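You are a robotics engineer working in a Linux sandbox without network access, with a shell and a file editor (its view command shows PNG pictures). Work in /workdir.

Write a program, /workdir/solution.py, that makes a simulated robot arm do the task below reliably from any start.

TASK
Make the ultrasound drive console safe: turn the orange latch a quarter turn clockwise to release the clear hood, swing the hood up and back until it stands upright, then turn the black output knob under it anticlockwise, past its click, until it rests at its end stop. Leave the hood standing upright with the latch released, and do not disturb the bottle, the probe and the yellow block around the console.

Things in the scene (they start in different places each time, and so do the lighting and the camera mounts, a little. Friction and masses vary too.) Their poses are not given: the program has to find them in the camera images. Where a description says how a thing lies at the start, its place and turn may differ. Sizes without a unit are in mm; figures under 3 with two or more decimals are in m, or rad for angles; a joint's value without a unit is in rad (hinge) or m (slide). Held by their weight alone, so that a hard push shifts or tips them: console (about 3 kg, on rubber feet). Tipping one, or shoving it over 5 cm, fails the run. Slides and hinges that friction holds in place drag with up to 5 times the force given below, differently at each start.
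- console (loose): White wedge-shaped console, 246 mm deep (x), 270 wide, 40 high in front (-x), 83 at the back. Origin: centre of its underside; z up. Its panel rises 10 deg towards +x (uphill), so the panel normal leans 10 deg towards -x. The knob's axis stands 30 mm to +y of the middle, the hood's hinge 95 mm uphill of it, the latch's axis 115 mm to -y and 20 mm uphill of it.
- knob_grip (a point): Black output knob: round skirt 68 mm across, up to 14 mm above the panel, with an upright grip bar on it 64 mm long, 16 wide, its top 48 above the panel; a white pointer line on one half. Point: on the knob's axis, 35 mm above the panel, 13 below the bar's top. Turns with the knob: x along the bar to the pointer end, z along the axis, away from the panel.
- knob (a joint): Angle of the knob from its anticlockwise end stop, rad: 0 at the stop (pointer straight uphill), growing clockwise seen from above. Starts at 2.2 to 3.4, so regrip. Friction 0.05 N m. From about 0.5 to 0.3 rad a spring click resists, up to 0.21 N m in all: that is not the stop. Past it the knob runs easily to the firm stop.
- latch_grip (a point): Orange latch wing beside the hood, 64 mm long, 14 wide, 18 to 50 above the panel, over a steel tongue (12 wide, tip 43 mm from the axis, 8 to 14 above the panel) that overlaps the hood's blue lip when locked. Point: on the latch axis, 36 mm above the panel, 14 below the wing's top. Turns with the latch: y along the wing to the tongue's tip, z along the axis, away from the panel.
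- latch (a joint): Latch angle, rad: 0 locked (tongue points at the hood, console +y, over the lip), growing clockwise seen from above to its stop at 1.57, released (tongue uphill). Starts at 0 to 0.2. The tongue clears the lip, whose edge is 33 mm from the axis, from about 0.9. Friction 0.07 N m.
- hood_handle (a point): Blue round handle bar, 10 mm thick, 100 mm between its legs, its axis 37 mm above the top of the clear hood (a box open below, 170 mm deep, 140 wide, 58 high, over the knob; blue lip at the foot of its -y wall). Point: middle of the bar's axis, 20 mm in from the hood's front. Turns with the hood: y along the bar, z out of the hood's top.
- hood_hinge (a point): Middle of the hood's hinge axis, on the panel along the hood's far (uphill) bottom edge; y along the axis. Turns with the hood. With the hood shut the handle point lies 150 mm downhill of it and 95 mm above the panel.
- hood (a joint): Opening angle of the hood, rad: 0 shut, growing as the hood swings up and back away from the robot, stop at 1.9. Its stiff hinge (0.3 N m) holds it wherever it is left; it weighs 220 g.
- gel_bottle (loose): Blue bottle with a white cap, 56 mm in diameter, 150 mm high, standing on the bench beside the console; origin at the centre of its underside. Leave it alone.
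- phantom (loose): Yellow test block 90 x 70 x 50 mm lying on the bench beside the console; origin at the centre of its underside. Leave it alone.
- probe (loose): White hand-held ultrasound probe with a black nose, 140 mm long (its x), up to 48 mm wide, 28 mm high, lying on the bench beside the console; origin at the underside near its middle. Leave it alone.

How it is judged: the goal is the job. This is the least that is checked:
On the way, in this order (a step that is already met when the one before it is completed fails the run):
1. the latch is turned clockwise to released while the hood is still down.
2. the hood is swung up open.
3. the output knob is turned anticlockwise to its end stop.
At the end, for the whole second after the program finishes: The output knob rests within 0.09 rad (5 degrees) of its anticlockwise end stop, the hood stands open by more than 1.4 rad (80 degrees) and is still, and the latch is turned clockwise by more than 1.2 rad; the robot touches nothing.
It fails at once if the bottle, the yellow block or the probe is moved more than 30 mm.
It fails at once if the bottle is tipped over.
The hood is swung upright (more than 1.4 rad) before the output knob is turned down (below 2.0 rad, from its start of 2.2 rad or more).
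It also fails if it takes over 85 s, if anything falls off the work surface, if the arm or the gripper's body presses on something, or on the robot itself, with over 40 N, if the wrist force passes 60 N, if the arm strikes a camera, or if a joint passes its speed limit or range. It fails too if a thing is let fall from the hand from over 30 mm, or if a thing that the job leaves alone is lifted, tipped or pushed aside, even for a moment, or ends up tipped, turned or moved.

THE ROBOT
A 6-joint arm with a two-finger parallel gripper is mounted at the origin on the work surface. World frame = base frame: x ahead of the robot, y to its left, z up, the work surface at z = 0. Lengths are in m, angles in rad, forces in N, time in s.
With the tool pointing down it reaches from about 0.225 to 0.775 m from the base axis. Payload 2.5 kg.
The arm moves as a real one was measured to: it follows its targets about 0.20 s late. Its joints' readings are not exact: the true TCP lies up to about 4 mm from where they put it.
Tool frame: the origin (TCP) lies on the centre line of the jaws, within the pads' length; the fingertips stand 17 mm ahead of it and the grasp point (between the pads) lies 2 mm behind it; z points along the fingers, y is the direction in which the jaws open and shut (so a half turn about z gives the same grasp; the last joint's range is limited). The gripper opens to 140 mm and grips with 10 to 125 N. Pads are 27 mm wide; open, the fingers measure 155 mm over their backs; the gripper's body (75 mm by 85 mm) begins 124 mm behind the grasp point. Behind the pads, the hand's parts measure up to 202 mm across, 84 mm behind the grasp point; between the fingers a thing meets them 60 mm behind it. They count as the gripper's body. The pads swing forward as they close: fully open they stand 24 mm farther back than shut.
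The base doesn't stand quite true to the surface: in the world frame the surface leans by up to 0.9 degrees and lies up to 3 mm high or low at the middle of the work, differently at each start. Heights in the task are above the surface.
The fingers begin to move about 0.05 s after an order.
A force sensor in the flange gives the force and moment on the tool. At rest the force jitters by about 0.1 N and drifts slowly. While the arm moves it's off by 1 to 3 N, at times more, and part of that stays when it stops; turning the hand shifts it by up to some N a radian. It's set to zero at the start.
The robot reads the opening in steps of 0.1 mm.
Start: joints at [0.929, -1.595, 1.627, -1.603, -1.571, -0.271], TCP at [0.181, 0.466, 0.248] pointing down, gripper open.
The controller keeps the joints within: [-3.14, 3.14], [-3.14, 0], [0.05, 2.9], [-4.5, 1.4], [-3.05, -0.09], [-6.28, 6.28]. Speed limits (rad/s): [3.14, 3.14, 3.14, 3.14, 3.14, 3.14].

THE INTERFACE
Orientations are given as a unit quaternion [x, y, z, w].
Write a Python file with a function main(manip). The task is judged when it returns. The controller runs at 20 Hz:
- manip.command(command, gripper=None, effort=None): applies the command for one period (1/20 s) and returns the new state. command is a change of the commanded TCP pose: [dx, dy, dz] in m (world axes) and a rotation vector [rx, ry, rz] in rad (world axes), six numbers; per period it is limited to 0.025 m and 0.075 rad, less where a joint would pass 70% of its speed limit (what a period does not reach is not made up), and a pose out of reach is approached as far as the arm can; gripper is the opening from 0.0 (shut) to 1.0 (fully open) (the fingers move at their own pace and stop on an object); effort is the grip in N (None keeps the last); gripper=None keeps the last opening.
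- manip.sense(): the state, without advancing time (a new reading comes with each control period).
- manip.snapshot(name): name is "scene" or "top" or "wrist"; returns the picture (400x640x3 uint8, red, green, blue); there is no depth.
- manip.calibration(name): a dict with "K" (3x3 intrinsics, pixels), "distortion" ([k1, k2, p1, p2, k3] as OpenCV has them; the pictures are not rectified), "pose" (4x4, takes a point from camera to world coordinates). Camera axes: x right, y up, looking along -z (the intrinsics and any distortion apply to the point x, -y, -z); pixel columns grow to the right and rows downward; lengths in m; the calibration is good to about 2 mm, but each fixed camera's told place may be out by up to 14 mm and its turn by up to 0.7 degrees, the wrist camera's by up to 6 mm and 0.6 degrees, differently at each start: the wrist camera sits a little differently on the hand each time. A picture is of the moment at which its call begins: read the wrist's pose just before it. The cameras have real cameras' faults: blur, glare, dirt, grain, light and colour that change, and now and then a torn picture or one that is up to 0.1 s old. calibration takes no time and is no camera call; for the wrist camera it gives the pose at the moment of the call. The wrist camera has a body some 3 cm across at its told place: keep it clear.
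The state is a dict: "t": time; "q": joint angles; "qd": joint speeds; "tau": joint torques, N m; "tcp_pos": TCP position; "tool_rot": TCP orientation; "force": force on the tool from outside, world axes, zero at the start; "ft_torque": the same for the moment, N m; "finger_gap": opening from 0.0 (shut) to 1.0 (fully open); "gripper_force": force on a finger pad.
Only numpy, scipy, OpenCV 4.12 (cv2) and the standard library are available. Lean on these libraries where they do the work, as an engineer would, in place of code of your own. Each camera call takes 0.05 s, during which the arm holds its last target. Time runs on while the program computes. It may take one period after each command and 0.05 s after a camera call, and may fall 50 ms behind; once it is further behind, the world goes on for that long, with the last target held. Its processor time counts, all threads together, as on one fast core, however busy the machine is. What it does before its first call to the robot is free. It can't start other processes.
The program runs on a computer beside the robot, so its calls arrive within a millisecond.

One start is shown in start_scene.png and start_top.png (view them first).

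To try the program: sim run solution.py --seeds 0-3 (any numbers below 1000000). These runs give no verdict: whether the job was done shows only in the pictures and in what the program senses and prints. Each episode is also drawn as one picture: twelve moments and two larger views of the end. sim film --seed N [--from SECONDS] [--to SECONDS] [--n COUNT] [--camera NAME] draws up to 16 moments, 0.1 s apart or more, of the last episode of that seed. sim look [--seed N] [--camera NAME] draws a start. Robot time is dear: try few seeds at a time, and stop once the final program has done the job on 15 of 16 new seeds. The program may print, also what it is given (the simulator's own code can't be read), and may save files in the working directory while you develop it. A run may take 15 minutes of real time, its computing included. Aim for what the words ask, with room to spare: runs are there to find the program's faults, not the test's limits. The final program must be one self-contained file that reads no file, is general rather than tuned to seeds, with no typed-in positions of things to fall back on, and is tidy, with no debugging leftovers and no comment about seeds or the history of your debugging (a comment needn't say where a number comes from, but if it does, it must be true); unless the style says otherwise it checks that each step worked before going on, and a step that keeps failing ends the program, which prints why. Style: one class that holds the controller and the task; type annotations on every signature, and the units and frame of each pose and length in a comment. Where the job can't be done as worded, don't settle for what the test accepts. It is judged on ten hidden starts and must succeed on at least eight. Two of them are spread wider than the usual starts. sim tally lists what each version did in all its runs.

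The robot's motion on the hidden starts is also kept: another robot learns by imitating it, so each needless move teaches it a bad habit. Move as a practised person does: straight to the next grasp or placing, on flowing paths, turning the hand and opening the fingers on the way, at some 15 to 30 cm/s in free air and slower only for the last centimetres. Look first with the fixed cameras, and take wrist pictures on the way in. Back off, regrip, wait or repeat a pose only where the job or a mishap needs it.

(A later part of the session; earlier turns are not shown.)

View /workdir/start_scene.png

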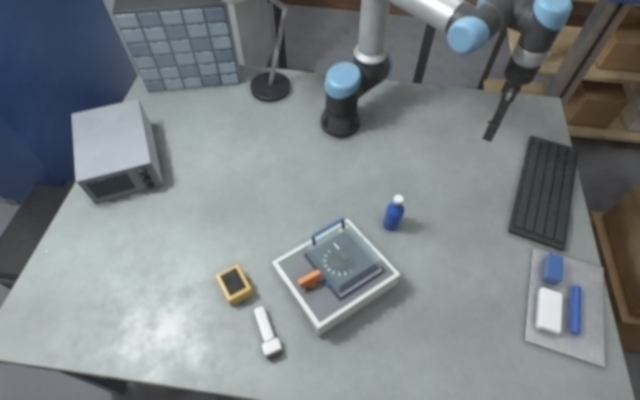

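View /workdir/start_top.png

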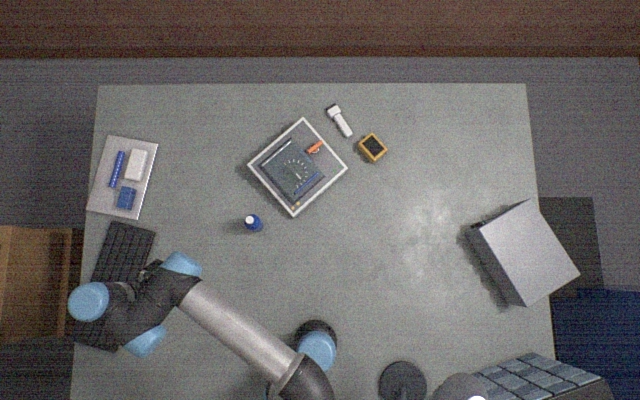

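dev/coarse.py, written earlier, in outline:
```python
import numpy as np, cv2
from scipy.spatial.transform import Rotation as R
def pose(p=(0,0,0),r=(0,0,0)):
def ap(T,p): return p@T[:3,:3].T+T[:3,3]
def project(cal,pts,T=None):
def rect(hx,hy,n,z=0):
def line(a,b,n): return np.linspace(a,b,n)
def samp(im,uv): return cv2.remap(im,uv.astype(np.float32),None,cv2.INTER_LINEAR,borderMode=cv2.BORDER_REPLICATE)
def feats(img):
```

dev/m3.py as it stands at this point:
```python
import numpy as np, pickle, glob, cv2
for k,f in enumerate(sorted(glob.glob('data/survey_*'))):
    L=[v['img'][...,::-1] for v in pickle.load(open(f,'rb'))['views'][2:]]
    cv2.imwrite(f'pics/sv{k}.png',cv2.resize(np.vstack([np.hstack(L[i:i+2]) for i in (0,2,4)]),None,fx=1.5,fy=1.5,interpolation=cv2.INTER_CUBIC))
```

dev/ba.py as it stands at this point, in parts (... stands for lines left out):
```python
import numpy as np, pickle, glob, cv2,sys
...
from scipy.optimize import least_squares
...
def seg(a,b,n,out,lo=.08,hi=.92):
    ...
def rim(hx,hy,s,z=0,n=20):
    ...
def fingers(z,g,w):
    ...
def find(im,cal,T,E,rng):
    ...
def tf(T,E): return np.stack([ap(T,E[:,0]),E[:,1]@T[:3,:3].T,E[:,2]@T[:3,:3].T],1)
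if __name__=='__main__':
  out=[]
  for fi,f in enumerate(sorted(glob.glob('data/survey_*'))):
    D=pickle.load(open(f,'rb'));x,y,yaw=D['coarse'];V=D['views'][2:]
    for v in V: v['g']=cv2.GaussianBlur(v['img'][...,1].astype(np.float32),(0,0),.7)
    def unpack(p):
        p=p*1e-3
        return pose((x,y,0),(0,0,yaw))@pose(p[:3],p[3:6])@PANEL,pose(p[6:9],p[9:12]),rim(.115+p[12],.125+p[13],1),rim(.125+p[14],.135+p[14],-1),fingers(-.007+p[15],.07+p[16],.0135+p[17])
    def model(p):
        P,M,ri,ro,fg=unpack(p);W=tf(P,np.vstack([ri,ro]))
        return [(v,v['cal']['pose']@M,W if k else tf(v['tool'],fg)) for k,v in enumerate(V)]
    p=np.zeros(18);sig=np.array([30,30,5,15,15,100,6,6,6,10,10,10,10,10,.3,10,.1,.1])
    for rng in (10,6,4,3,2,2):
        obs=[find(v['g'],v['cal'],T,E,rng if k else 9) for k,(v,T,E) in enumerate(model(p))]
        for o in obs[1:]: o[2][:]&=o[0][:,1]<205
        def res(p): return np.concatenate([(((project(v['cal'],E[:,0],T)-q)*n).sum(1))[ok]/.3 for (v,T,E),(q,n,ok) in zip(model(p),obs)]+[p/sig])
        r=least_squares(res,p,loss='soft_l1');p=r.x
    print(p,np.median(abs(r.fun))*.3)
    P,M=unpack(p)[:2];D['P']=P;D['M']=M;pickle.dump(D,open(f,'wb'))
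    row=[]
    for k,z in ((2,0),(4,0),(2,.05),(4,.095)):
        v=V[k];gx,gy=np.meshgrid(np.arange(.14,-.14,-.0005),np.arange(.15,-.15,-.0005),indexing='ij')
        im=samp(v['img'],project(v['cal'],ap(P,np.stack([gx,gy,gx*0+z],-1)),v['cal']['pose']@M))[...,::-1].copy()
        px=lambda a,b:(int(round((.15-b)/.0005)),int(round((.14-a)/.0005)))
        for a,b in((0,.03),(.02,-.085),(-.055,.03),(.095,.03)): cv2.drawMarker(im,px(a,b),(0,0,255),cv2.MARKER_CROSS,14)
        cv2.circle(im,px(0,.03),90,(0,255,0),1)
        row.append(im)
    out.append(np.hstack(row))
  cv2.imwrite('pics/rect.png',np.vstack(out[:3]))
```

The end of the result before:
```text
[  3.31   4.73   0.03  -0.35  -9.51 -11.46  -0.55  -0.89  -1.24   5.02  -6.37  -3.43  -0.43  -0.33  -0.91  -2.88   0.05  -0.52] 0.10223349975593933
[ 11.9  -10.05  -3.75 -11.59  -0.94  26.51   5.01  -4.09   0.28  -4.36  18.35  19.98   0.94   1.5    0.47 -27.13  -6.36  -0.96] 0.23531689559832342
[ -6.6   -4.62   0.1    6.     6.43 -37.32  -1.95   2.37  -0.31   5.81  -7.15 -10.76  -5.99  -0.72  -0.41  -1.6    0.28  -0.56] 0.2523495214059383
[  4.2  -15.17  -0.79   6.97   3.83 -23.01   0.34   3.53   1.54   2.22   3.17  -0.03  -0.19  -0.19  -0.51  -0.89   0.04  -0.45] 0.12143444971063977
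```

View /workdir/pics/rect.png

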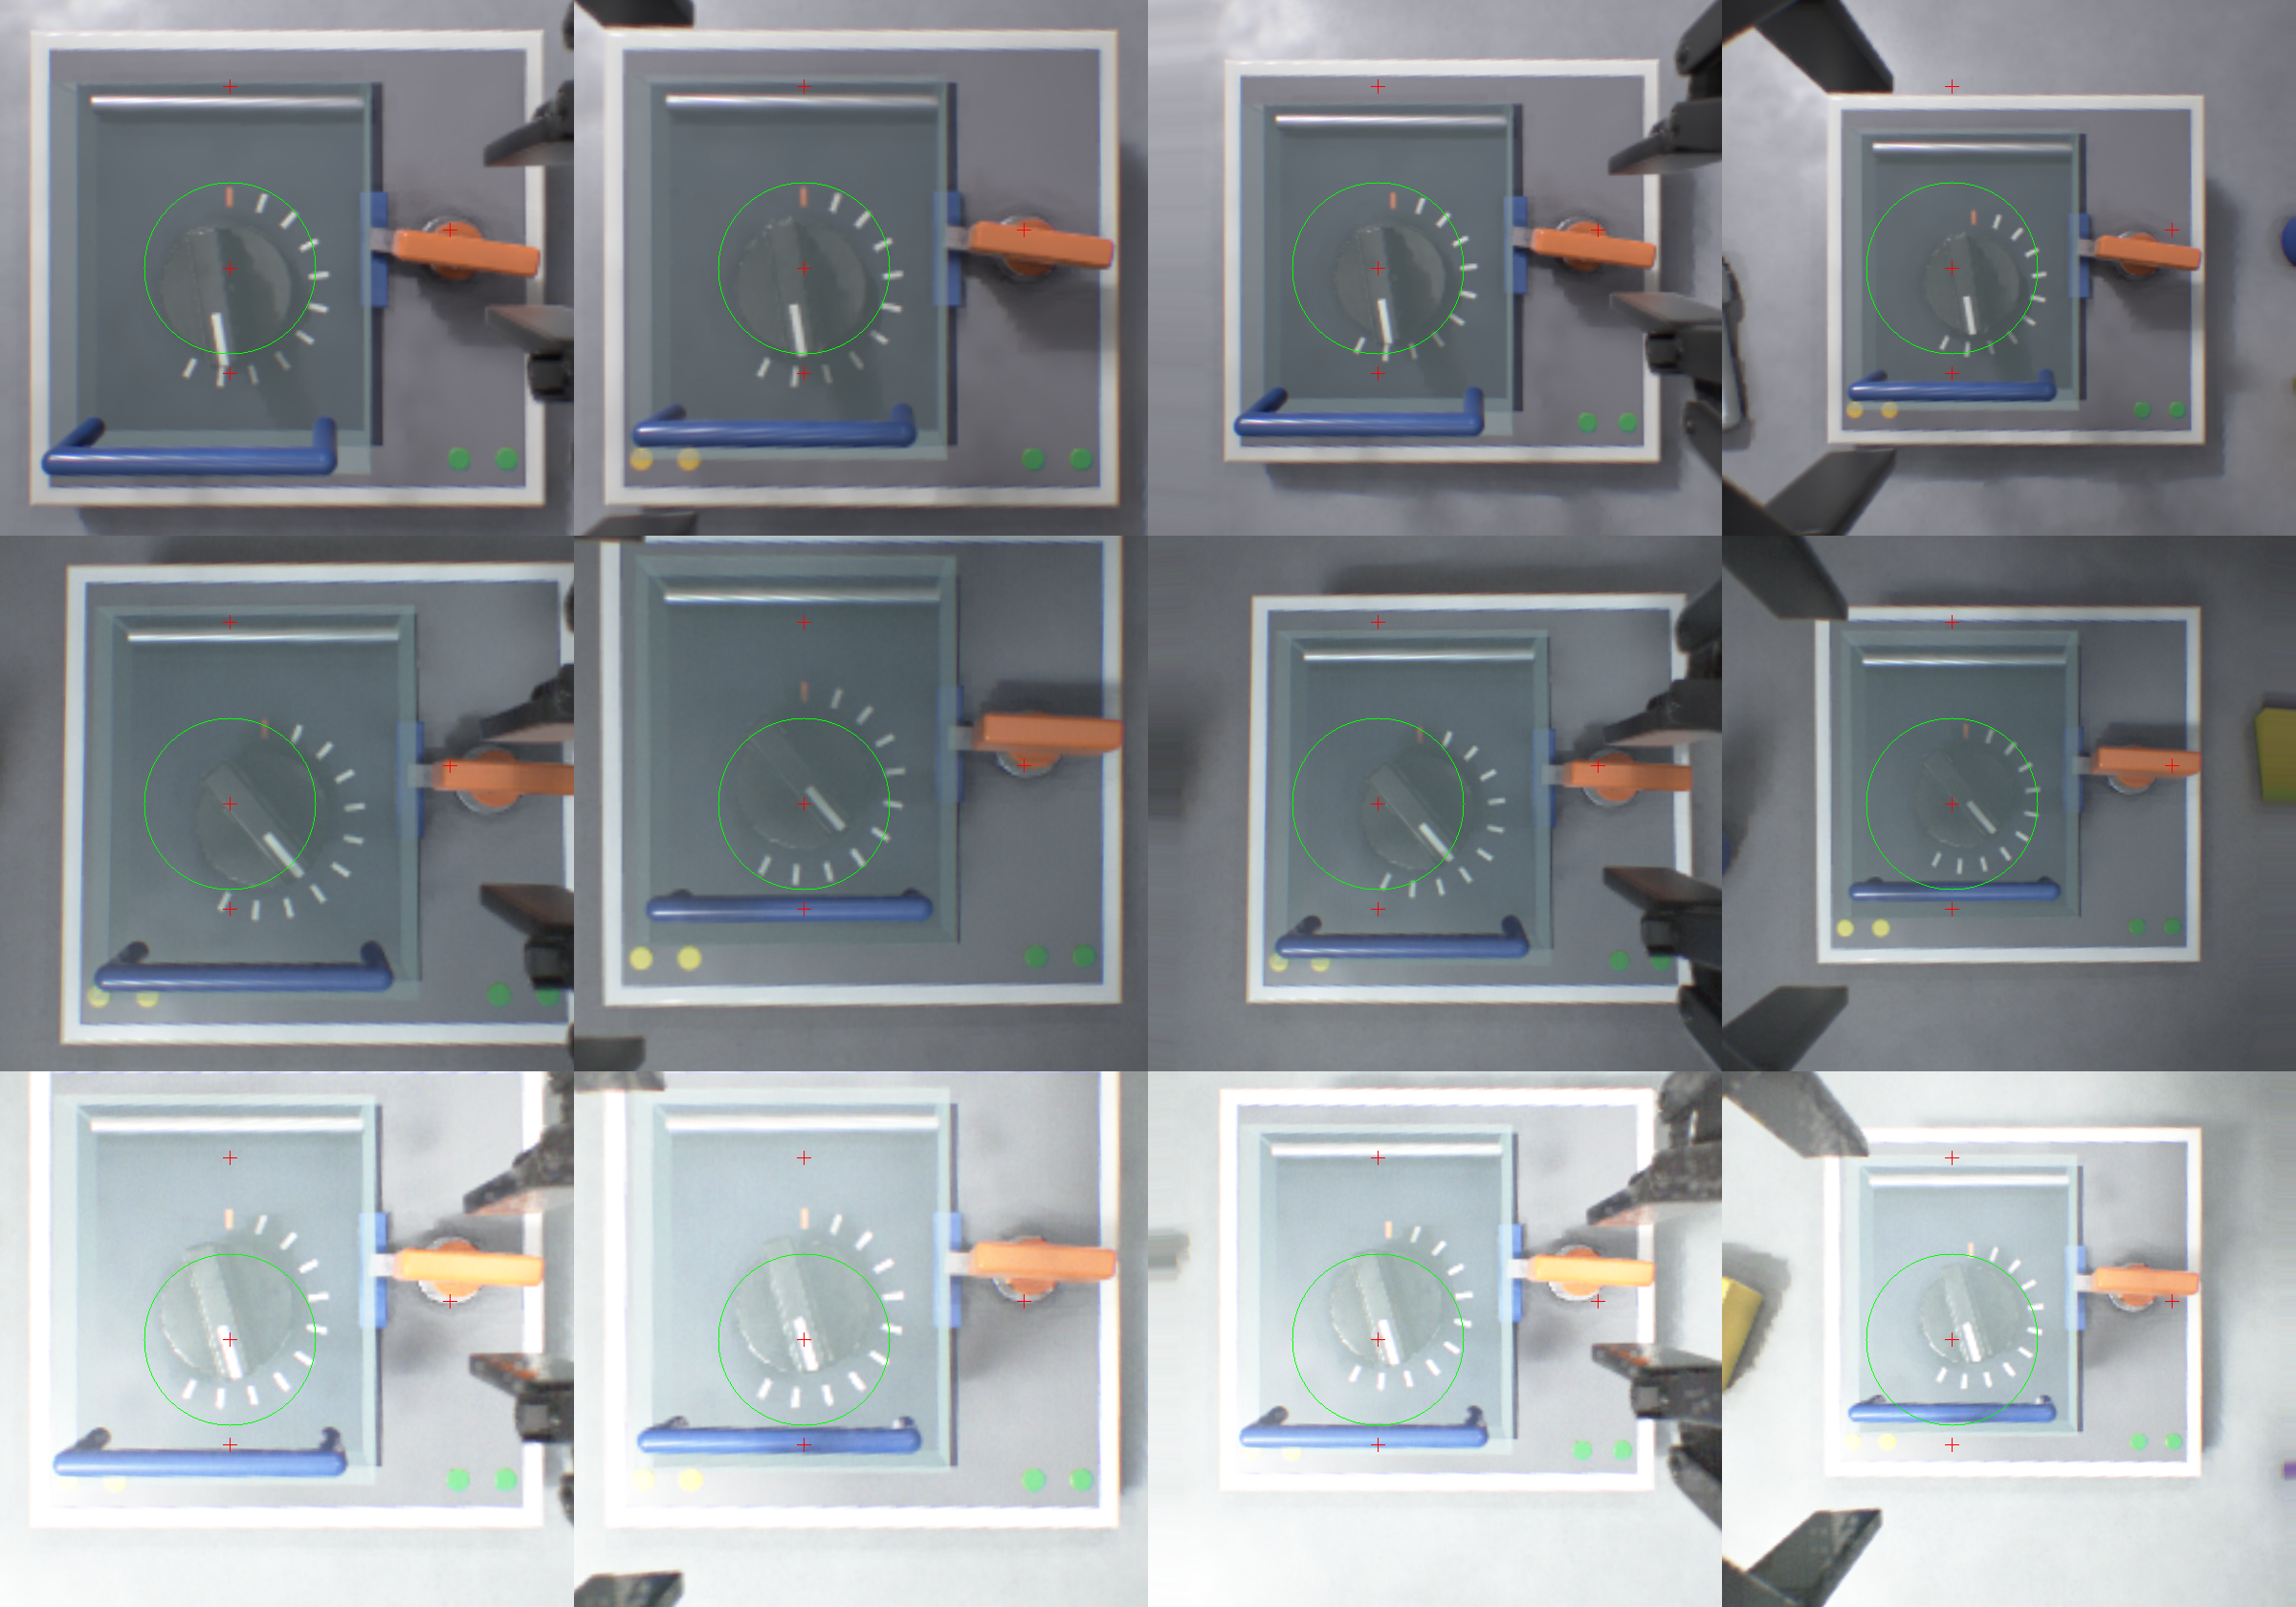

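```bash
cd /workdir; cat > dev/ba2.py <<'E'
import sys;sys.path.insert(0,'dev')
from ba import *
def ticks(cx,cy,r,w,step):
    E=[]
    for k in range(1,11):
        u=np.array([np.cos(k*step),-np.sin(k*step),0]);n=np.array([-u[1],u[0],0]);c=np.array([cx,cy,0.001])
        for s in(-1,1):
            E.append(seg(c+u*(r-.003)+s*w*n,c+u*(r+.003)+s*w*n,2,-s*n))
            m=c+u*(r+s*.005);E.append(seg(m-n*1e-4,m+n*1e-4,1,-s*u))
    return np.vstack(E)
out=[]
for fi,f in enumerate(sorted(glob.glob('data/survey_*'))):
    D=pickle.load(open(f,'rb'));x,y,yaw=D['coarse'];V=D['views'][2:]
    for v in V: v['g']=cv2.GaussianBlur(v['img'][...,1].astype(np.float32),(0,0),.7)
    pts=np.vstack([ap(PANEL,rect(.12,.13,8)),ap(PANEL,rect(.11,.12,8))]);best=(-9,)
    Ls=[feats(v['img'])[0] for v in V]
    for dy in np.arange(-.1,.1,.02):
      for dx in np.arange(-.03,.03,.003):
        for dyy in np.arange(-.03,.03,.003):
            W=ap(pose((x+dx,y+dyy,0),(0,0,yaw+dy)),pts);s=0
            for k in(1,4):
                l=samp(Ls[k],project(V[k]['cal'],W)[None])[0];s+=np.clip(l[:32]-l[32:],-.2,.2).mean()
            best=max(best,(s,x+dx,y+dyy,yaw+dy))
    _,x,y,yaw=best
    def unpack(p):
        p=p*1e-3
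        return pose((x,y,0),(0,0,yaw))@pose(p[:3],p[3:6])@PANEL,pose(p[6:9],p[9:12]),rim(.115+p[12],.125+p[12],1),rim(.125+p[14],.135+p[14],-1),fingers(-.008+p[15],.07+p[16],.0135+p[17]),ticks(-.01+p[18],.03+p[19],.047+p[20],.0015+p[21],.36+p[13])
    def model(p,tk):
        P,M,ri,ro,fg,t=unpack(p);W=tf(P,np.vstack([ri,ro]+[t]*tk))
        return [(v,v['cal']['pose']@M,W if k else tf(v['tool'],fg)) for k,v in enumerate(V)]
    p=np.zeros(22);sig=np.array([30,30,5,15,15,100,6,6,6,10,10,10,1,10,1,3,.1,.3,3,3,3,3])
    for rng in (5,4,3,2,2,2):
        tk=rng<3
        obs=[find(v['g'],v['cal'],T,E,rng if k else 9) for k,(v,T,E) in enumerate(model(p,tk))]
        for o in obs[1:]: o[2][:]&=o[0][:,1]<205
        def res(p): return np.concatenate([(((project(v['cal'],E[:,0],T)-q)*n).sum(1))[ok]/.3 for (v,T,E),(q,n,ok) in zip(model(p,tk),obs)]+[p/sig])
        r=least_squares(res,p,loss='soft_l1');p=r.x
    print('pose',p[:6],'mount',p[6:12],'\n   rim',p[[12,14]],'fing',p[15:18],'ticks',p[[18,19,20,21,13]],np.median(abs(r.fun))*.3)
    P,M=unpack(p)[:2];D['P']=P;D['M']=M;pickle.dump(D,open(f,'wb'))
    row=[]
    for k,z in ((2,0),(4,0.048),(2,.05),(4,.095)):
        v=V[k];gx,gy=np.meshgrid(np.arange(.14,-.14,-.0005),np.arange(.15,-.15,-.0005),indexing='ij')
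        im=samp(v['img'],project(v['cal'],ap(P,np.stack([gx,gy,gx*0+z],-1)),v['cal']['pose']@M))[...,::-1].copy()
        px=lambda a,b:(int(round((.15-b)/.0005)),int(round((.14-a)/.0005)))
        for a,b in((-.01,.03),(.01,-.085),(-.065,.03),(.085,.03)): cv2.drawMarker(im,px(a,b),(0,0,255),cv2.MARKER_CROSS,14)
        for rr in (14,58): cv2.circle(im,px(-.01,.03),rr,(0,255,0),1)
        cv2.circle(im,px(.01,-.085),64,(0,255,0),1)
        row.append(im[120:500])
    out.append(np.hstack(row))
cv2.imwrite('pics/rect.png',np.vstack(out))
E
python3 dev/ba2.py
cat > dev/reach.py <<'E'
import sys;sys.path.insert(0,'dev')
from coarse import *
def ext(T):
    # distance shoulder -> wrist 1 (0.817 is a straight elbow)
    z=T[:3,2];w=T[:3,3]-z*(.2268+.0996);r=np.hypot(*w[:2]);q1=np.arctan2(w[1],w[0])-np.arcsin(.1333/r)
    n=np.array([-np.sin(q1),np.cos(q1),0]);a=np.cross(n,z);a/=np.linalg.norm(a)
    if a@np.array([np.cos(q1),np.sin(q1),0])<0:a=-a
    return np.linalg.norm(w-a*.0997-n*.1333-(0,0,.1625))
if __name__=='__main__':
  for x,y,yaw in((.45,0,0),(.55,0,0),(.63,0,0),(.66,.07,.7),(.66,.15,0),(.66,.2,-.7),(.72,.1,0),(.72,.1,.7)):
    P=pose((x,y,0),(0,0,yaw))@PANEL
    print(x,y,yaw,[[round(ext(P@pose(p,(0,-np.radians(l),0))@pose(r=(np.pi,0,0))),3) for p in((.2,.03,.132),(.19,.03,.21))] for l in(-10,0,10,20)],round(ext(P@pose((.01,-.085,.19))@pose(r=(np.pi,0,0))),3))
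E
python3 dev/reach.py | sed 's/np.float64//g'
```

View /workdir/pics/rect.png

```text
pose [ -1.09  -0.21  -0.69  -0.61  -9.59 -11.87] mount [-0.49 -0.64 -2.17  4.98 -6.17 -3.72] 
   rim [-0.43 -0.96] fing [-0.73  0.1  -0.52] ticks [ 0.2  -0.04 -0.12  0.22 -0.13] 0.0878887779070741
pose [ -7.12  -0.15  -0.46  -6.1   16.94 -14.54] mount [ 4.58  1.34  0.08  5.28 -2.17 -9.02] 
   rim [-0.29 -0.75] fing [-0.2   0.17 -0.39] ticks [ 0.12 -0.08 -0.08  0.25  0.08] 0.10771795211729691
pose [  0.89  -2.16   2.19   5.93   7.46 -16.26] mount [ -2.27   2.65  -1.64   4.99  -8.34 -10.42] 
   rim [-0.72 -0.4 ] fing [ 0.2   0.09 -0.67] ticks [ 0.13 -0.   -0.17  0.45  0.15] 0.13239278223114798
pose [-1.94 -4.5  -0.61  6.52  3.99 -2.94] mount [ 0.33  3.54  1.68  2.31  3.22 -0.05] 
   rim [-0.17 -0.49] fing [ 0.03  0.03 -0.55] ticks [0.12 0.11 0.02 0.25 0.02] 0.10232781419556376
0.45 0 0 [[(0.643), (0.673)], [(0.585), (0.618)], [(0.524), (0.559)], [(0.463), (0.498)]] 0.471
0.55 0 0 [[(0.726), (0.75)], [(0.667), (0.693)], [(0.607), (0.633)], [(0.547), (0.572)]] 0.534
0.63 0 0 [[(0.796), (0.816)], [(0.736), (0.757)], [(0.676), (0.697)], [(0.617), (0.637)]] 0.592
0.66 0.07 0.7 [[(0.792), (0.814)], [(0.739), (0.762)], [(0.685), (0.709)], [(0.631), (0.655)]] 0.674
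0.66 0.15 0 [[(0.839), (0.857)], [(0.781), (0.799)], [(0.722), (0.741)], [(0.665), (0.682)]] 0.612
0.66 0.2 -0.7 [[(0.81), (0.835)], [(0.769), (0.796)], [(0.728), (0.756)], [(0.689), (0.716)]] 0.608
0.72 0.1 0 [[(0.885), (0.9)], [(0.825), (0.841)], [(0.766), (0.782)], [(0.709), (0.723)]] 0.658
0.72 0.1 0.7 [[(0.851), (0.87)], [(0.797), (0.817)], [(0.742), (0.762)], [(0.689), (0.708)]] 0.722
```

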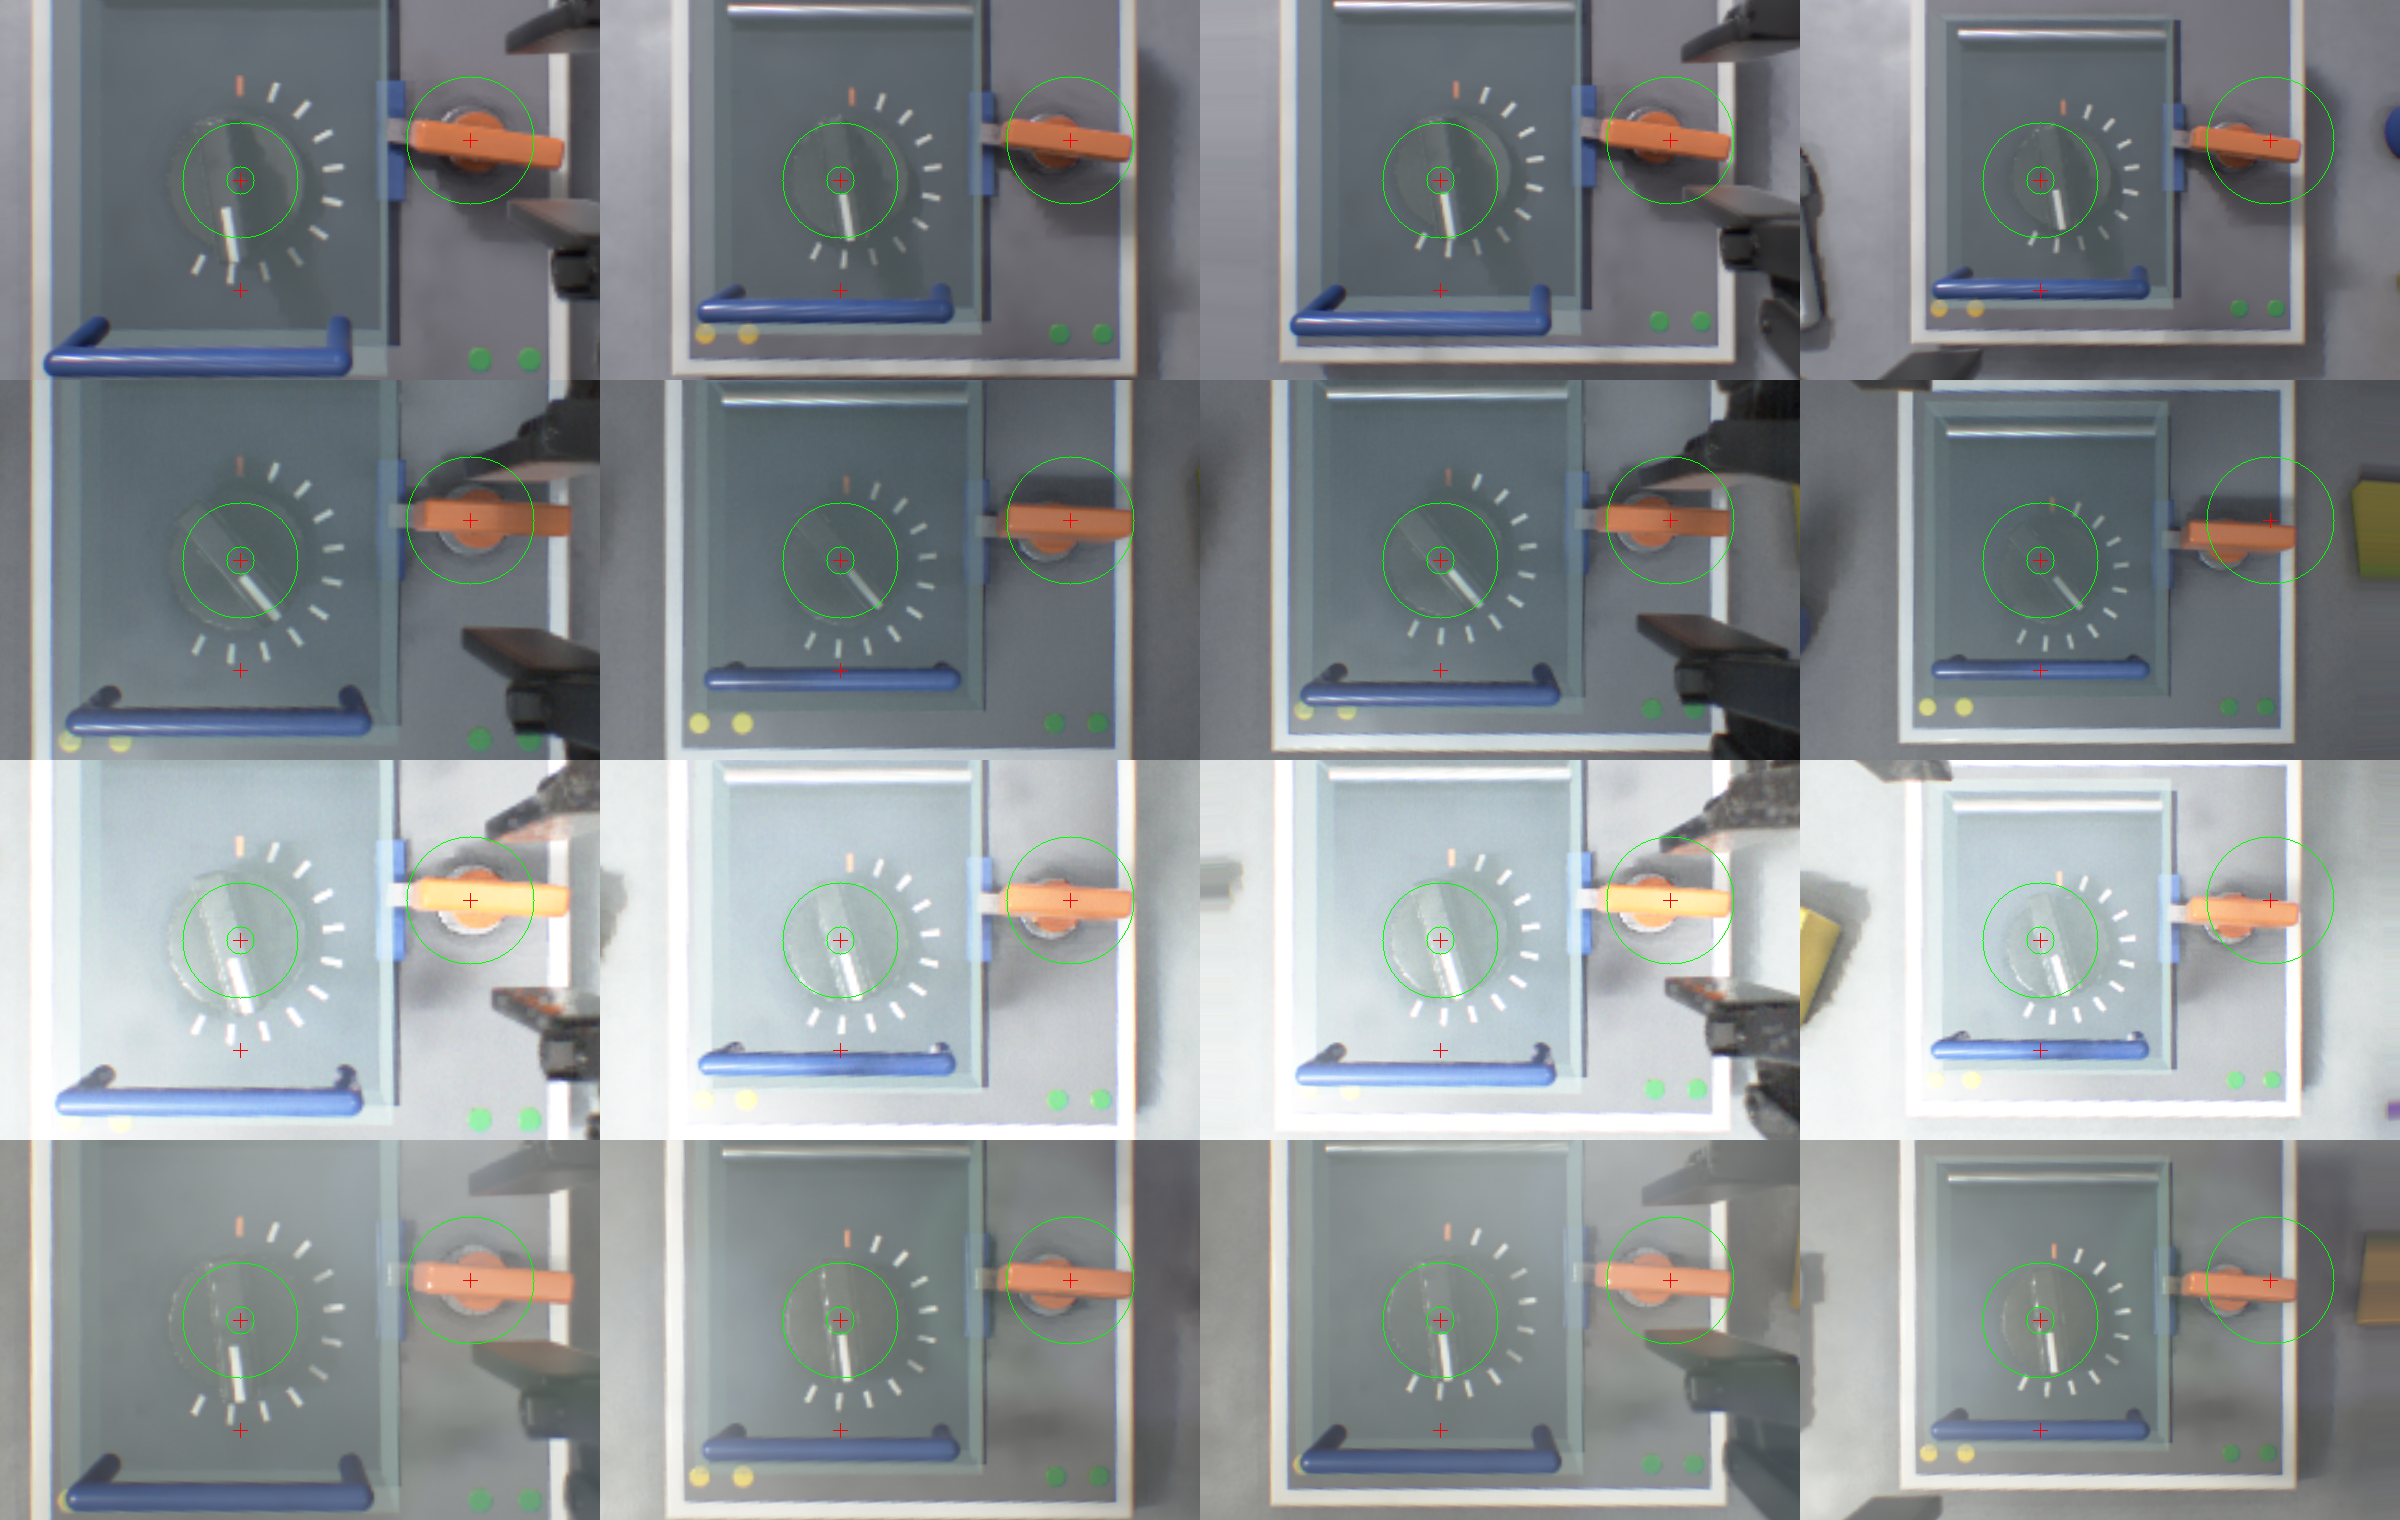

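```bash
cd /workdir; cat > solution.py <<'E'
"""Make the ultrasound drive console safe: release the latch, raise the hood, turn the knob off.

Units: lengths in m, angles in rad, forces in N, moments in N m, times in s.
Frames:
  world  the robot's base, z up.
  panel  origin in the middle of the console's sloping top; x uphill, z along its normal.
  tool   origin at the TCP; z along the fingers, y across the jaws, wrist camera on the +x side.
A "pose" is a 4x4 matrix that takes points from a frame to the world. A "hand" is the tool's
place in the panel frame, [x, y, z, roll, pitch, yaw]; with zero angles it points into the panel.
An "edge" is three vectors: a point on it, its direction, and the direction of its brighter side.
"""
from typing import Any, Callable, Optional

import cv2
import numpy as np
from scipy.interpolate import BSpline
from scipy.optimize import least_squares
from scipy.spatial.transform import Rotation

Array = np.ndarray
View = tuple[Array, Array]  # rectified RGB picture; 3x4 matrix from the world (m) to its pixels

# The console (m, rad; points in the panel frame).
PANEL_HEIGHT = 0.0615  # of the panel's middle above the bench
PANEL_SLOPE = np.radians(10.0)
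PLATE_HALF = (0.1146, 0.1246)  # grey plate inside the white rim
RIM_HALF = (0.1244, 0.1344)  # outside of the white rim
KNOB = np.array([-0.010, 0.030, 0.0])  # foot of the knob's axis
LATCH = KNOB + (0.020, -0.115, 0.0)  # foot of the latch's axis
HINGE = KNOB + (0.095, 0.0, 0.0)
HANDLE_ARM = np.array([-0.150, 0.0, 0.095])  # from the hinge to the handle, hood shut
KNOB_TOP, LATCH_TOP = 0.048, 0.050
KNOB_WIDTH, LATCH_WIDTH, HANDLE_WIDTH = 0.016, 0.014, 0.010
LATCH_STOP = np.pi / 2
HOOD_UPRIGHT = 1.70  # between square to the panel (1.57) and plumb (1.75)
KNOB_TOLERANCE = 0.09

# The hand (m, N).
FULL_OPENING = 0.140
KNOB_GRIP_Z, LATCH_GRIP_Z = 0.038, 0.041  # TCP above the panel; the tips clear skirt and hub
HANDLE_DEPTH = 0.004  # the bar lies this far behind the TCP
OVER_SHUT_HOOD, OVER_OPEN_HOOD = 0.160, 0.225  # TCP above the panel when crossing the hood
TURN_GRIP, HANDLE_GRIP = 40.0, 25.0

# Motion (s, m/s, rad/s, rad/s^2) and touch (N, N m, m/s per N).
PERIOD = 0.05
MAX_MOVE, MAX_TURN = 0.024, 0.072  # per period, just inside the controller's limits
CRUISE, APPROACH = 0.25, 0.08
TURN_SPEED, CREEP_SPEED, SWING_SPEED, TURN_ACCELERATION = 1.3, 0.2, 0.85, 3.5
BUMP_FORCE, JAM_FORCE = 12.0, 25.0
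STOP_MOMENT, JAM_MOMENT = 0.2, 1.2
FORCE_NOISE, YIELD_RATE = 3.0, 0.0004
ATTEMPTS = 3


# ---------------------------------------------------------------- geometry

def make_pose(position: Any = (0, 0, 0), rotvec: Any = (0, 0, 0)) -> Array:
    """Pose from a position (m) and a rotation vector (rad)."""
    pose = np.eye(4)
    pose[:3, :3] = Rotation.from_rotvec(rotvec).as_matrix()
    pose[:3, 3] = position
    return pose


def pose_change(start: Array, end: Array) -> Array:
    """Shift (m) and rotation vector (rad) from one pose to another, in the first one's frame."""
    change = np.linalg.inv(start) @ end
    return np.r_[change[:3, 3], Rotation.from_matrix(change[:3, :3]).as_rotvec()]


def moved(pose: Array, change: Array) -> Array:
    """The pose after a shift (m) and a rotation vector (rad) given in its own frame."""
    return pose @ make_pose(change[:3], change[3:])


def transform(pose: Array, points: Array) -> Array:
    """Points (m) taken from the pose's frame to its parent."""
    return points @ pose[:3, :3].T + pose[:3, 3]


def hand_pose(hand: Array) -> Array:
    """Pose of the tool in the panel frame."""
    turn = Rotation.from_euler("XYZ", hand[3:]) * Rotation.from_euler("x", np.pi)
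    return make_pose(hand[:3], turn.as_rotvec())


def hand_over(foot: Array, height: float, yaw: float) -> Array:
    """Hand square to the panel, `height` (m) above a point of the panel frame."""
    return np.array([foot[0], foot[1], height, 0.0, 0.0, yaw])


def raised(hand: Array, distance: float) -> Array:
    """The hand drawn back along its fingers by a distance (m)."""
    return hand - np.r_[distance * hand_pose(hand)[:3, 2], 0, 0, 0]


def handle_point(hood: float) -> Array:
    """Middle of the handle (m, panel frame) at an opening angle of the hood (rad)."""
    return HINGE + Rotation.from_euler("y", hood).apply(HANDLE_ARM)


def turned(points: Array, angles: Array) -> Array:
    """Points (n, 3) turned anticlockwise about z by each angle (rad): (angles, n, 3)."""
    return points @ Rotation.from_euler("z", angles).as_matrix().transpose(0, 2, 1)


def limited(vector: Array, length: float) -> Array:
    """The vector, cut down to the length if it is longer."""
    return vector * min(1.0, length / max(np.linalg.norm(vector), 1e-12))


def eased(duration: float, ramp: float) -> Array:
    """Progress (0 to 1) in each period of a move that takes `duration` (s) at full speed
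    and speeds up and slows down over `ramp` (s)."""
    pace = np.convolve(np.ones(max(1, round(duration / PERIOD))), np.ones(round(ramp / PERIOD)))
    return np.cumsum(pace) / pace.sum()


# ---------------------------------------------------------------- what the cameras look for

def line_edges(start: Any, end: Any, bright: Any, count: int) -> Array:
    """Edges spread along a line (m), short of its ends."""
    start, end = np.asarray(start, float), np.asarray(end, float)
    along = (end - start) / np.linalg.norm(end - start)
    points = np.linspace(start, end, count + 2)[1:-1]
    return np.stack(np.broadcast_arrays(points, along, np.asarray(bright, float)), axis=1)


def rectangle_edges(half: tuple[float, float], outward: float, count: int) -> Array:
    """Edges of a rectangle on the panel (m); `outward` is +1 if its outside is brighter, or -1."""
    x, y = half
    return np.vstack(
        [line_edges((s * x, -y, 0), (s * x, y, 0), (s * outward, 0, 0), count) for s in (-1, 1)]
        + [line_edges((-x, s * y, 0), (x, s * y, 0), (0, s * outward, 0), count) for s in (-1, 1)])


def dial_edges() -> Array:
    """Edges of the ten white marks around the knob (m, panel frame)."""
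    mark = np.vstack([
        line_edges((0.042, -0.0017, 0), (0.052, -0.0017, 0), (0, 1, 0), 2),
        line_edges((0.042, 0.0017, 0), (0.052, 0.0017, 0), (0, -1, 0), 2),
        line_edges((0.042, -0.0017, 0), (0.042, 0.0017, 0), (1, 0, 0), 1),
        line_edges((0.052, -0.0017, 0), (0.052, 0.0017, 0), (-1, 0, 0), 1)])
    edges = turned(mark.reshape(-1, 3), -0.36 * np.arange(1, 11)).reshape(-1, 3, 3)
    edges[:, 0] += KNOB + (0, 0, 0.001)
    return edges


def fingertip_edges() -> Array:
    """Outline of the two fully open pads as the wrist camera sees it (m, tool frame)."""
    x, z = 0.013, -0.008
    return np.vstack([edges for y in (-0.0701, 0.0701) for edges in (
        line_edges((-x, y, z), (x, y, z), (0, -np.sign(y), 0), 10),
        line_edges((-x, y, z), (-x, y, z - 0.035), (-1, 0, 0), 10),
        line_edges((x, y, z), (x, 1.1 * y, z), (1, 0, 0), 3))])


CONSOLE_EDGES = np.vstack([rectangle_edges(PLATE_HALF, 1, 20), rectangle_edges(RIM_HALF, -1, 20),
                           dial_edges()])
FINGERTIP_EDGES = fingertip_edges()
# Spots of known colour (m, panel frame): white rim, grey plate beside it, handle, locked latch.
RIM_SPOTS = rectangle_edges((0.120, 0.130), 1, 6)[:, 0]
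PLATE_SPOTS = rectangle_edges((0.107, 0.117), 1, 6)[:, 0]
HANDLE_SPOTS = handle_point(0.0) + np.linspace((0, -0.045, 0), (0, 0.045, 0), 6)
LATCH_SPOTS = LATCH + np.linspace((0, -0.025, 0.045), (0, 0.025, 0.045), 4)


# ---------------------------------------------------------------- pictures

def project(view: View, points: Array) -> Array:
    """Pixels of world points (m)."""
    pixels = cv2.perspectiveTransform(points.reshape(-1, 1, 3), view[1])
    return pixels.reshape(*points.shape[:-1], 2)


def sample(view: View, pixels: Array) -> Array:
    """RGB at a grid (rows, columns, 2) of pixels; NaN outside the picture."""
    return cv2.remap(view[0], pixels.astype(np.float32), None, cv2.INTER_LINEAR,
                     borderValue=(np.nan,) * 3)


def colours(view: View, points: Array) -> tuple[Array, Array, Array]:
    """Brightness, orangeness and blueness (log ratios) at a grid of world points (m)."""
    red, green, blue = np.moveaxis(np.log(sample(view, project(view, points)) + 10.0), -1, 0)
    return green, np.clip(red - green, 0, 0.5), np.clip(blue - red, 0, 0.5)


def search_console(views: list[View], panel: Array, shifts: Array,
                   yaws: Array) -> tuple[float, Array]:
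    """Best match to the console's colours, as (score, pose of the panel), when the given pose is
    shifted along world x and y (m) and turned about the vertical through the latch (rad)."""
    pivot = transform(panel, LATCH_SPOTS.mean(axis=0))
    offsets = np.array([(x, y, 0.0) for x in shifts for y in shifts]) + pivot

    def placed(spots: Array) -> Array:
        points = turned(transform(panel, spots) - pivot, yaws) + offsets[:, None, None]
        return points.reshape(-1, len(spots), 3)

    rim, plate, handle, latch = map(placed, (RIM_SPOTS, PLATE_SPOTS, HANDLE_SPOTS, LATCH_SPOTS))
    score = np.zeros(len(rim))
    for view in views:
        contrast = np.clip(colours(view, rim)[0] - colours(view, plate)[0], -0.3, 0.3)
        for weight, cue in ((2.0, contrast), (0.5, colours(view, handle)[2]),
                            (0.5, colours(view, latch)[1])):
            score += weight * np.nan_to_num(cue).mean(axis=1) / len(views)
    offset, yaw = divmod(int(score.argmax()), len(yaws))
    change = make_pose(offsets[offset], (0, 0, yaws[yaw])) @ make_pose(-pivot)
    return float(score.max()), change @ panel


def find_console(views: list[View]) -> tuple[float, Array]:
    """Score and pose of the panel from the fixed cameras, trying each orange patch as the latch."""
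    level = make_pose((0, 0, PANEL_HEIGHT), (0, -PANEL_SLOPE, 0))
    latch = transform(level, LATCH_SPOTS.mean(axis=0))
    bench = np.stack(np.broadcast_arrays(  # the arm's work area (m, world) at the latch's height
        np.arange(0.2, 0.9, 0.005)[:, None], np.arange(-0.6, 0.6, 0.005), latch[2]), axis=-1)
    orange = sum(np.nan_to_num(colours(view, bench)[1]) for view in views)
    orange = cv2.GaussianBlur(orange, (0, 0), 2.0)
    peaks = orange == cv2.dilate(orange, np.ones((9, 9)))
    patches = bench[peaks][np.argsort(-orange[peaks])[:5]]
    matches = [search_console(views, make_pose(patch - latch) @ level, 0.008 * np.arange(-2, 3),
                              np.radians(np.arange(-90, 91, 4))) for patch in patches]
    _, panel = max(matches, key=lambda match: match[0])
    return search_console(views, panel, 0.002 * np.arange(-5, 6), np.radians(np.arange(-4, 5)))


def match_edges(view: View, pose: Array, edges: Array, reach: float) -> tuple[Array, Array, Array]:
    """For each edge, the steepest rise in brightness within `reach` pixels of it: its pixel
    (NaN if there is none), the edge's normal in the picture, and whether the edge is in view."""
    pixels, along, bright = (project(view, transform(pose, edges[:, 0] + step))
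                             for step in (0.0, 1e-3 * edges[:, 1], 1e-3 * edges[:, 2]))
    along = (along - pixels) / np.linalg.norm(along - pixels, axis=1, keepdims=True)
    normals = along[:, ::-1] * (1, -1)
    normals *= np.sign(np.sum(normals * (bright - pixels), axis=1, keepdims=True))
    steps = np.arange(-reach - 1, reach + 1.1, 0.5)
    scan = pixels[:, None] + steps[:, None] * normals[:, None]
    profile = np.mean([sample(view, scan + k * along[:, None])[..., 1] for k in (-1, 0, 1)], axis=0)
    in_view = np.isfinite(profile).all(axis=1)
    rise = np.nan_to_num(profile[:, 2:] - profile[:, :-2])
    best = rise[:, 1:-1].argmax(axis=1) + 1
    before, peak, after = (rise[np.arange(len(best)), best + k] for k in (-1, 0, 1))
    offset = steps[best + 1] + 0.25 * (before - after) / np.minimum(before - 2 * peak + after, -1e-6)
    offset[~in_view | (peak < np.maximum(2.0, np.maximum(before, after)))] = np.nan
    return pixels + offset[:, None] * normals, normals, in_view


def fit_edges(view: View, pose: Array, edges: Array, spread: Array,
              reaches: tuple[float, ...]) -> Optional[Array]:
    """The pose that lays the edges on the picture, or None if too few of them agree.
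    `spread` (m, rad; the pose's own frame) says how far out the given pose may be."""
    change = np.zeros(6)
    for reach in reaches:
        pixels, normals, in_view = match_edges(view, moved(pose, change * spread), edges, reach)
        found = np.isfinite(pixels[:, 0])

        def misfit(trial: Array) -> Array:
            expected = project(view, transform(moved(pose, trial * spread), edges[found, 0]))
            return np.r_[np.sum((expected - pixels[found]) * normals[found], axis=1) / 0.3, trial]

        result = least_squares(misfit, change, loss="soft_l1", max_nfev=10, ftol=1e-3)
        change = result.x
    agreeing = np.sum(np.abs(result.fun[:-6]) < 2.0)
    enough = agreeing >= max(0.55 * in_view.sum(), 0.25 * len(edges))
    return moved(pose, change * spread) if enough else None


def pointer_angle(view: View, panel: Array, lowest: float) -> Optional[float]:
    """Knob angle (rad, not below `lowest`) from its white pointer line, or None if none shows."""
    angles = np.arange(lowest, 3.6, 0.01)
    lines = [np.linspace((0.010, y, KNOB_TOP), (0.027, y, KNOB_TOP), 8) for y in (0, -0.005, 0.005)]
    line, left, right = (colours(view, transform(panel, KNOB + turned(points, -angles)))[0]
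                         for points in lines)
    contrast = np.nan_to_num(line - np.maximum(left, right))
    score = np.sort(contrast, axis=1)[:, :6].mean(axis=1)  # a glint on part of a line counts little
    if score.max() < 0.03:
        return None
    crest = (score > 0.7 * score.max()) & (np.abs(angles - angles[score.argmax()]) < 0.2)
    return float(angles[crest].mean())


def wing_angle(view: View, panel: Array) -> Optional[float]:
    """Latch angle (rad) from the orange top of its wing, or None if it does not show."""
    angles = np.arange(-0.15, LATCH_STOP + 0.15, 0.01)
    ys = np.r_[-0.029:-0.017:4j, 0.017:0.029:4j]
    inside, outside = (
        np.nan_to_num(colours(view, transform(panel, LATCH + turned(
            np.array([(side * x, y, LATCH_TOP) for side in (-1, 1) for y in ys]), -angles)))[1])
        for x in (0.0055, 0.009))
    score = (inside - outside).mean(axis=1)
    return float(np.clip(angles[score.argmax()], 0, LATCH_STOP)) if score.max() > 0.03 else None


# ---------------------------------------------------------------- the job

class ConsoleTask:
    """Holds the controller and does the job. The steps return what went wrong, or None."""

    def __init__(self, manip: Any) -> None:
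        self.manip = manip
        self.state = manip.sense()
        self.target = self.tool_pose()  # commanded pose of the tool, world
        self.hand = np.zeros(6)  # the same as a hand, panel frame
        self.opening, self.effort = FULL_OPENING, TURN_GRIP  # m, N
        self.mount: Optional[Array] = None  # true pose of the wrist camera in its told frame
        self.panel_seen = np.eye(4)  # best estimate of the panel's pose, world
        self.panel = np.eye(4)  # the pose that the hand moves by; it eases towards the estimate
        self.sightings: list[Array] = []  # poses of the panel in this approach's pictures, world
        self.pointers: list[float] = []  # knob angles in the same pictures, rad
        self.next_look = 0.0  # s
        self.latch, self.hood, self.knob = 0.1, 0.0, 2.8  # rad; mid-range until they are seen
        self.knob_lowest = 2.0  # rad, the least angle that the knob can be at
        self.rest_force, self.rest_moment = np.zeros(3), np.zeros(3)  # free readings, world axes

    def run(self) -> None:
        """Do the steps in order, each until it has worked; stop at one that keeps failing."""
        for name, step in (("find the console", self.locate_console),
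                           ("release the latch", self.release_latch),
                           ("raise the hood", self.raise_hood),
                           ("turn the knob off", self.turn_knob_off)):
            for _ in range(ATTEMPTS):
                problem = step()
                if problem is None:
                    break
                print(f"Trying to {name}: {problem}.")
            else:
                print(f"Stopped: could not {name} in {ATTEMPTS} attempts.")
                return
        print("Console safe: latch released, hood upright, knob at its stop.")

    # ------------------------------------------------------------ steps

    def locate_console(self) -> Optional[str]:
        """Find the panel with the fixed cameras, to about a centimetre."""
        score, panel = find_console([self.take_view(name, 1.2) for name in ("top", "scene")])
        if score < 0.25:
            return "the fixed cameras do not show it"
        self.panel = self.panel_seen = panel
        self.hand = self.measured_hand()
        self.calibrate_mount()
        return None

    def release_latch(self) -> Optional[str]:
        """Grip the wing and turn it clockwise to its stop."""
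        def route() -> list[Array]:
            yaw = LATCH_STOP - self.latch
            down = [hand_over(LATCH, z, yaw) for z in (0.085, LATCH_GRIP_Z)]
            over = hand_over(LATCH, OVER_SHUT_HOOD + 0.02, yaw)
            away = self.hand[:3] - over[:3]
            if np.linalg.norm(away[:2]) < 0.05:
                return down
            return [over + np.r_[limited(away / 2, 0.15), 0, 0, 0], over, *down]

        def watch() -> None:
            if self.mount is None and self.state["finger_gap"] > 0.998:
                self.opening = FULL_OPENING
                self.calibrate_mount()
            if self.is_over(LATCH, 0.25):
                self.opening = 0.044
            if self.is_over(LATCH, 0.07):
                self.look()

        self.sightings, self.pointers = [], []
        self.opening = 0.044
        problem = self.travel(route, watch) or self.grip(LATCH_WIDTH, TURN_GRIP)
        if problem is None:
            problem = self.turn_to_stop(0.0)
            self.latch = float(np.clip(LATCH_STOP - self.measured_hand()[5], 0, LATCH_STOP))
        self.let_go(0.034)
        if problem:
            self.back_off()
        return problem

    def raise_hood(self) -> Optional[str]:
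        """Grip the handle and carry it round the hinge; the round bar turns between the pads."""
        def route() -> list[Array]:
            grasp = self.hand_on_handle(self.hood)
            if self.is_over(grasp, 0.05):
                return [grasp]
            return [raised(self.hand, 0.05), raised(self.hand, OVER_SHUT_HOOD - self.hand[2]),
                    raised(grasp, 0.075), raised(grasp, 0.035), grasp]

        def watch() -> None:
            if self.measured_hand()[2] > 0.085 and self.hood < 0.5:
                self.opening = 0.044

        problem = self.travel(route, watch) or self.grip(HANDLE_WIDTH, HANDLE_GRIP) or self.swing()
        self.let_go(0.026)
        if problem:
            self.back_off()
        return problem

    def turn_knob_off(self) -> Optional[str]:
        """Grip the bar and turn it anticlockwise to its stop; the wrist has the range to do so in
        one go. Then lift away and check the pointer."""
        def route() -> list[Array]:
            down = [hand_over(KNOB, z, -self.knob) for z in (0.085, KNOB_GRIP_Z)]
            if self.is_over(KNOB, 0.05):
                return [hand_over(KNOB, self.hand[2], -self.knob), *down]
            clear = raised(self.hand, OVER_OPEN_HOOD - self.hand[2])
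            over = hand_over(KNOB, OVER_OPEN_HOOD, -self.knob)
            return [raised(self.hand, 0.05), clear, 0.25 * clear + 0.75 * over,
                    hand_over(KNOB, 0.18, -self.knob), *down]

        def watch() -> None:
            if self.is_over(KNOB, 0.08):
                self.opening = 0.046
                self.look()

        self.sightings, self.pointers = [], []
        problem = self.travel(route, watch) or self.grip(KNOB_WIDTH, TURN_GRIP)
        if problem is None:
            problem = self.turn_to_stop(0.0)
            self.knob, self.knob_lowest = -self.measured_hand()[5], -0.3
        self.let_go(0.046)
        self.back_off()
        if problem is None and self.knob > KNOB_TOLERANCE:
            problem = f"the pointer shows {self.knob:.2f} rad"
        return problem

    # ------------------------------------------------------------ seeing

    def take_view(self, name: str, blur: float) -> View:
        """A rectified, white-balanced picture, smoothed by `blur` pixels, and its projection."""
        calibration = self.manip.calibration(name)
        picture = self.manip.snapshot(name)
        camera, intrinsics = np.asarray(calibration["pose"]), np.asarray(calibration["K"])
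        if name == "wrist" and self.mount is not None:
            camera = camera @ self.mount
        picture = cv2.undistort(picture, intrinsics, np.asarray(calibration["distortion"]))
        cast = np.median(picture[:200:8, ::8], axis=(0, 1)) + 1.0
        picture = cv2.GaussianBlur(picture * np.float32(cast[1] / cast), (0, 0), blur)
        return picture, intrinsics @ np.diag([1, -1, -1]) @ np.linalg.inv(camera)[:3]

    def calibrate_mount(self) -> None:
        """Find how the wrist camera really sits from where it sees the open fingertips."""
        self.state = self.manip.sense()
        camera = np.asarray(self.manip.calibration("wrist")["pose"])
        tool_in_camera = np.linalg.inv(camera) @ self.tool_pose()
        edges = FINGERTIP_EDGES @ tool_in_camera[:3, :3].T
        edges[:, 0] += tool_in_camera[:3, 3]
        spread = np.repeat([0.003, 0.006], 3)
        seen = fit_edges(self.take_view("wrist", 0.7), camera, edges, spread, (11, 4, 2))
        if seen is not None:
            self.mount = np.linalg.inv(seen) @ camera

    def look(self) -> None:
        """Take a wrist picture in passing and refine the panel's pose and the parts' angles.
        Medians over the pictures keep a late or torn one from counting."""
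        if self.state["t"] < self.next_look or self.measured_hand()[2] < 0.075:
            return
        self.next_look = self.state["t"] + 2.5 * PERIOD
        fingertip = transform(self.tool_pose(), np.array([0.017, 0.0, 0.017]))
        whole = self.take_view("wrist", 0.7)
        clear = whole[0][:int(project(whole, fingertip)[1])], whole[1]  # the part above the fingers
        _, panel = search_console([clear], self.panel_seen, 0.004 * np.arange(-5, 6),
                                  np.radians([-3.0, -1.5, 0.0, 1.5, 3.0]))
        spread = np.array([0.005, 0.005, 0.008, 0.008, 0.008, 0.03])
        panel = fit_edges(clear, panel, CONSOLE_EDGES, spread, (4, 2))
        if panel is None:
            return
        self.sightings.append(panel)
        changes = [pose_change(self.panel_seen, seen) for seen in self.sightings[-5:]]
        self.panel_seen = moved(self.panel_seen, np.median(changes, axis=0))
        pointer = pointer_angle(whole, panel, self.knob_lowest)
        if pointer is not None:
            self.pointers.append(pointer)
            self.knob = float(np.median(self.pointers))
        wing = wing_angle(whole, panel)
        if wing is not None:
            self.latch = wing

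    # ------------------------------------------------------------ feeling

    def tool_pose(self) -> Array:
        """Measured pose of the tool, world."""
        turn = Rotation.from_quat(self.state["tool_rot"])
        return make_pose(self.state["tcp_pos"], turn.as_rotvec())

    def measured_hand(self) -> Array:
        """Where the hand is now; its yaw counts whole turns as the commanded one does."""
        pose = np.linalg.inv(self.panel) @ self.tool_pose()
        roll, pitch, yaw = Rotation.from_matrix(pose[:3, :3] * (1, -1, -1)).as_euler("XYZ")
        return np.r_[pose[:3, 3], roll, pitch, np.unwrap([self.hand[5], yaw])[1]]

    def is_over(self, point: Array, radius: float) -> bool:
        """Whether the TCP is within a radius (m) of the panel's normal through a point."""
        return bool(np.linalg.norm(self.measured_hand()[:2] - point[:2]) < radius)

    def load(self) -> Array:
        """Force of the held part on the hand (N, panel axes)."""
        return (self.state["force"] - self.rest_force) @ self.panel[:3, :3]

    def holds(self, width: float) -> bool:
        """Whether the jaws stand as they do on a part of this width (m)."""
        return abs(self.state["finger_gap"] * FULL_OPENING - width) < 0.005

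    def give_way(self, force: Array) -> None:
        """Yield to a force (N, panel axes) that shows the console is not quite where it was seen."""
        excess = force - limited(force, FORCE_NOISE)
        shift = make_pose(limited(YIELD_RATE * excess, 0.01) * PERIOD)
        self.panel, self.panel_seen = self.panel @ shift, self.panel_seen @ shift

    # ------------------------------------------------------------ moving

    def step(self, hand: Array) -> None:
        """Command the hand for one period."""
        self.hand = hand
        self.panel = moved(self.panel, 0.3 * pose_change(self.panel, self.panel_seen))
        change = pose_change(self.target, self.panel @ hand_pose(hand))
        move, turn = limited(change[:3], MAX_MOVE), limited(change[3:], MAX_TURN)
        axes = self.target[:3, :3]
        self.target = moved(self.target, np.r_[move, turn])
        self.state = self.manip.command(np.r_[axes @ move, axes @ turn],
                                        gripper=self.opening / FULL_OPENING, effort=self.effort)

    def travel(self, route: Callable[[], list[Array]], watch: Callable[[], None]) -> Optional[str]:
        """Move through free air on one smooth curve whose control points `route` gives.
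        `watch` runs in each period, and the curve follows what it finds."""
        raise NotImplementedError
E
```

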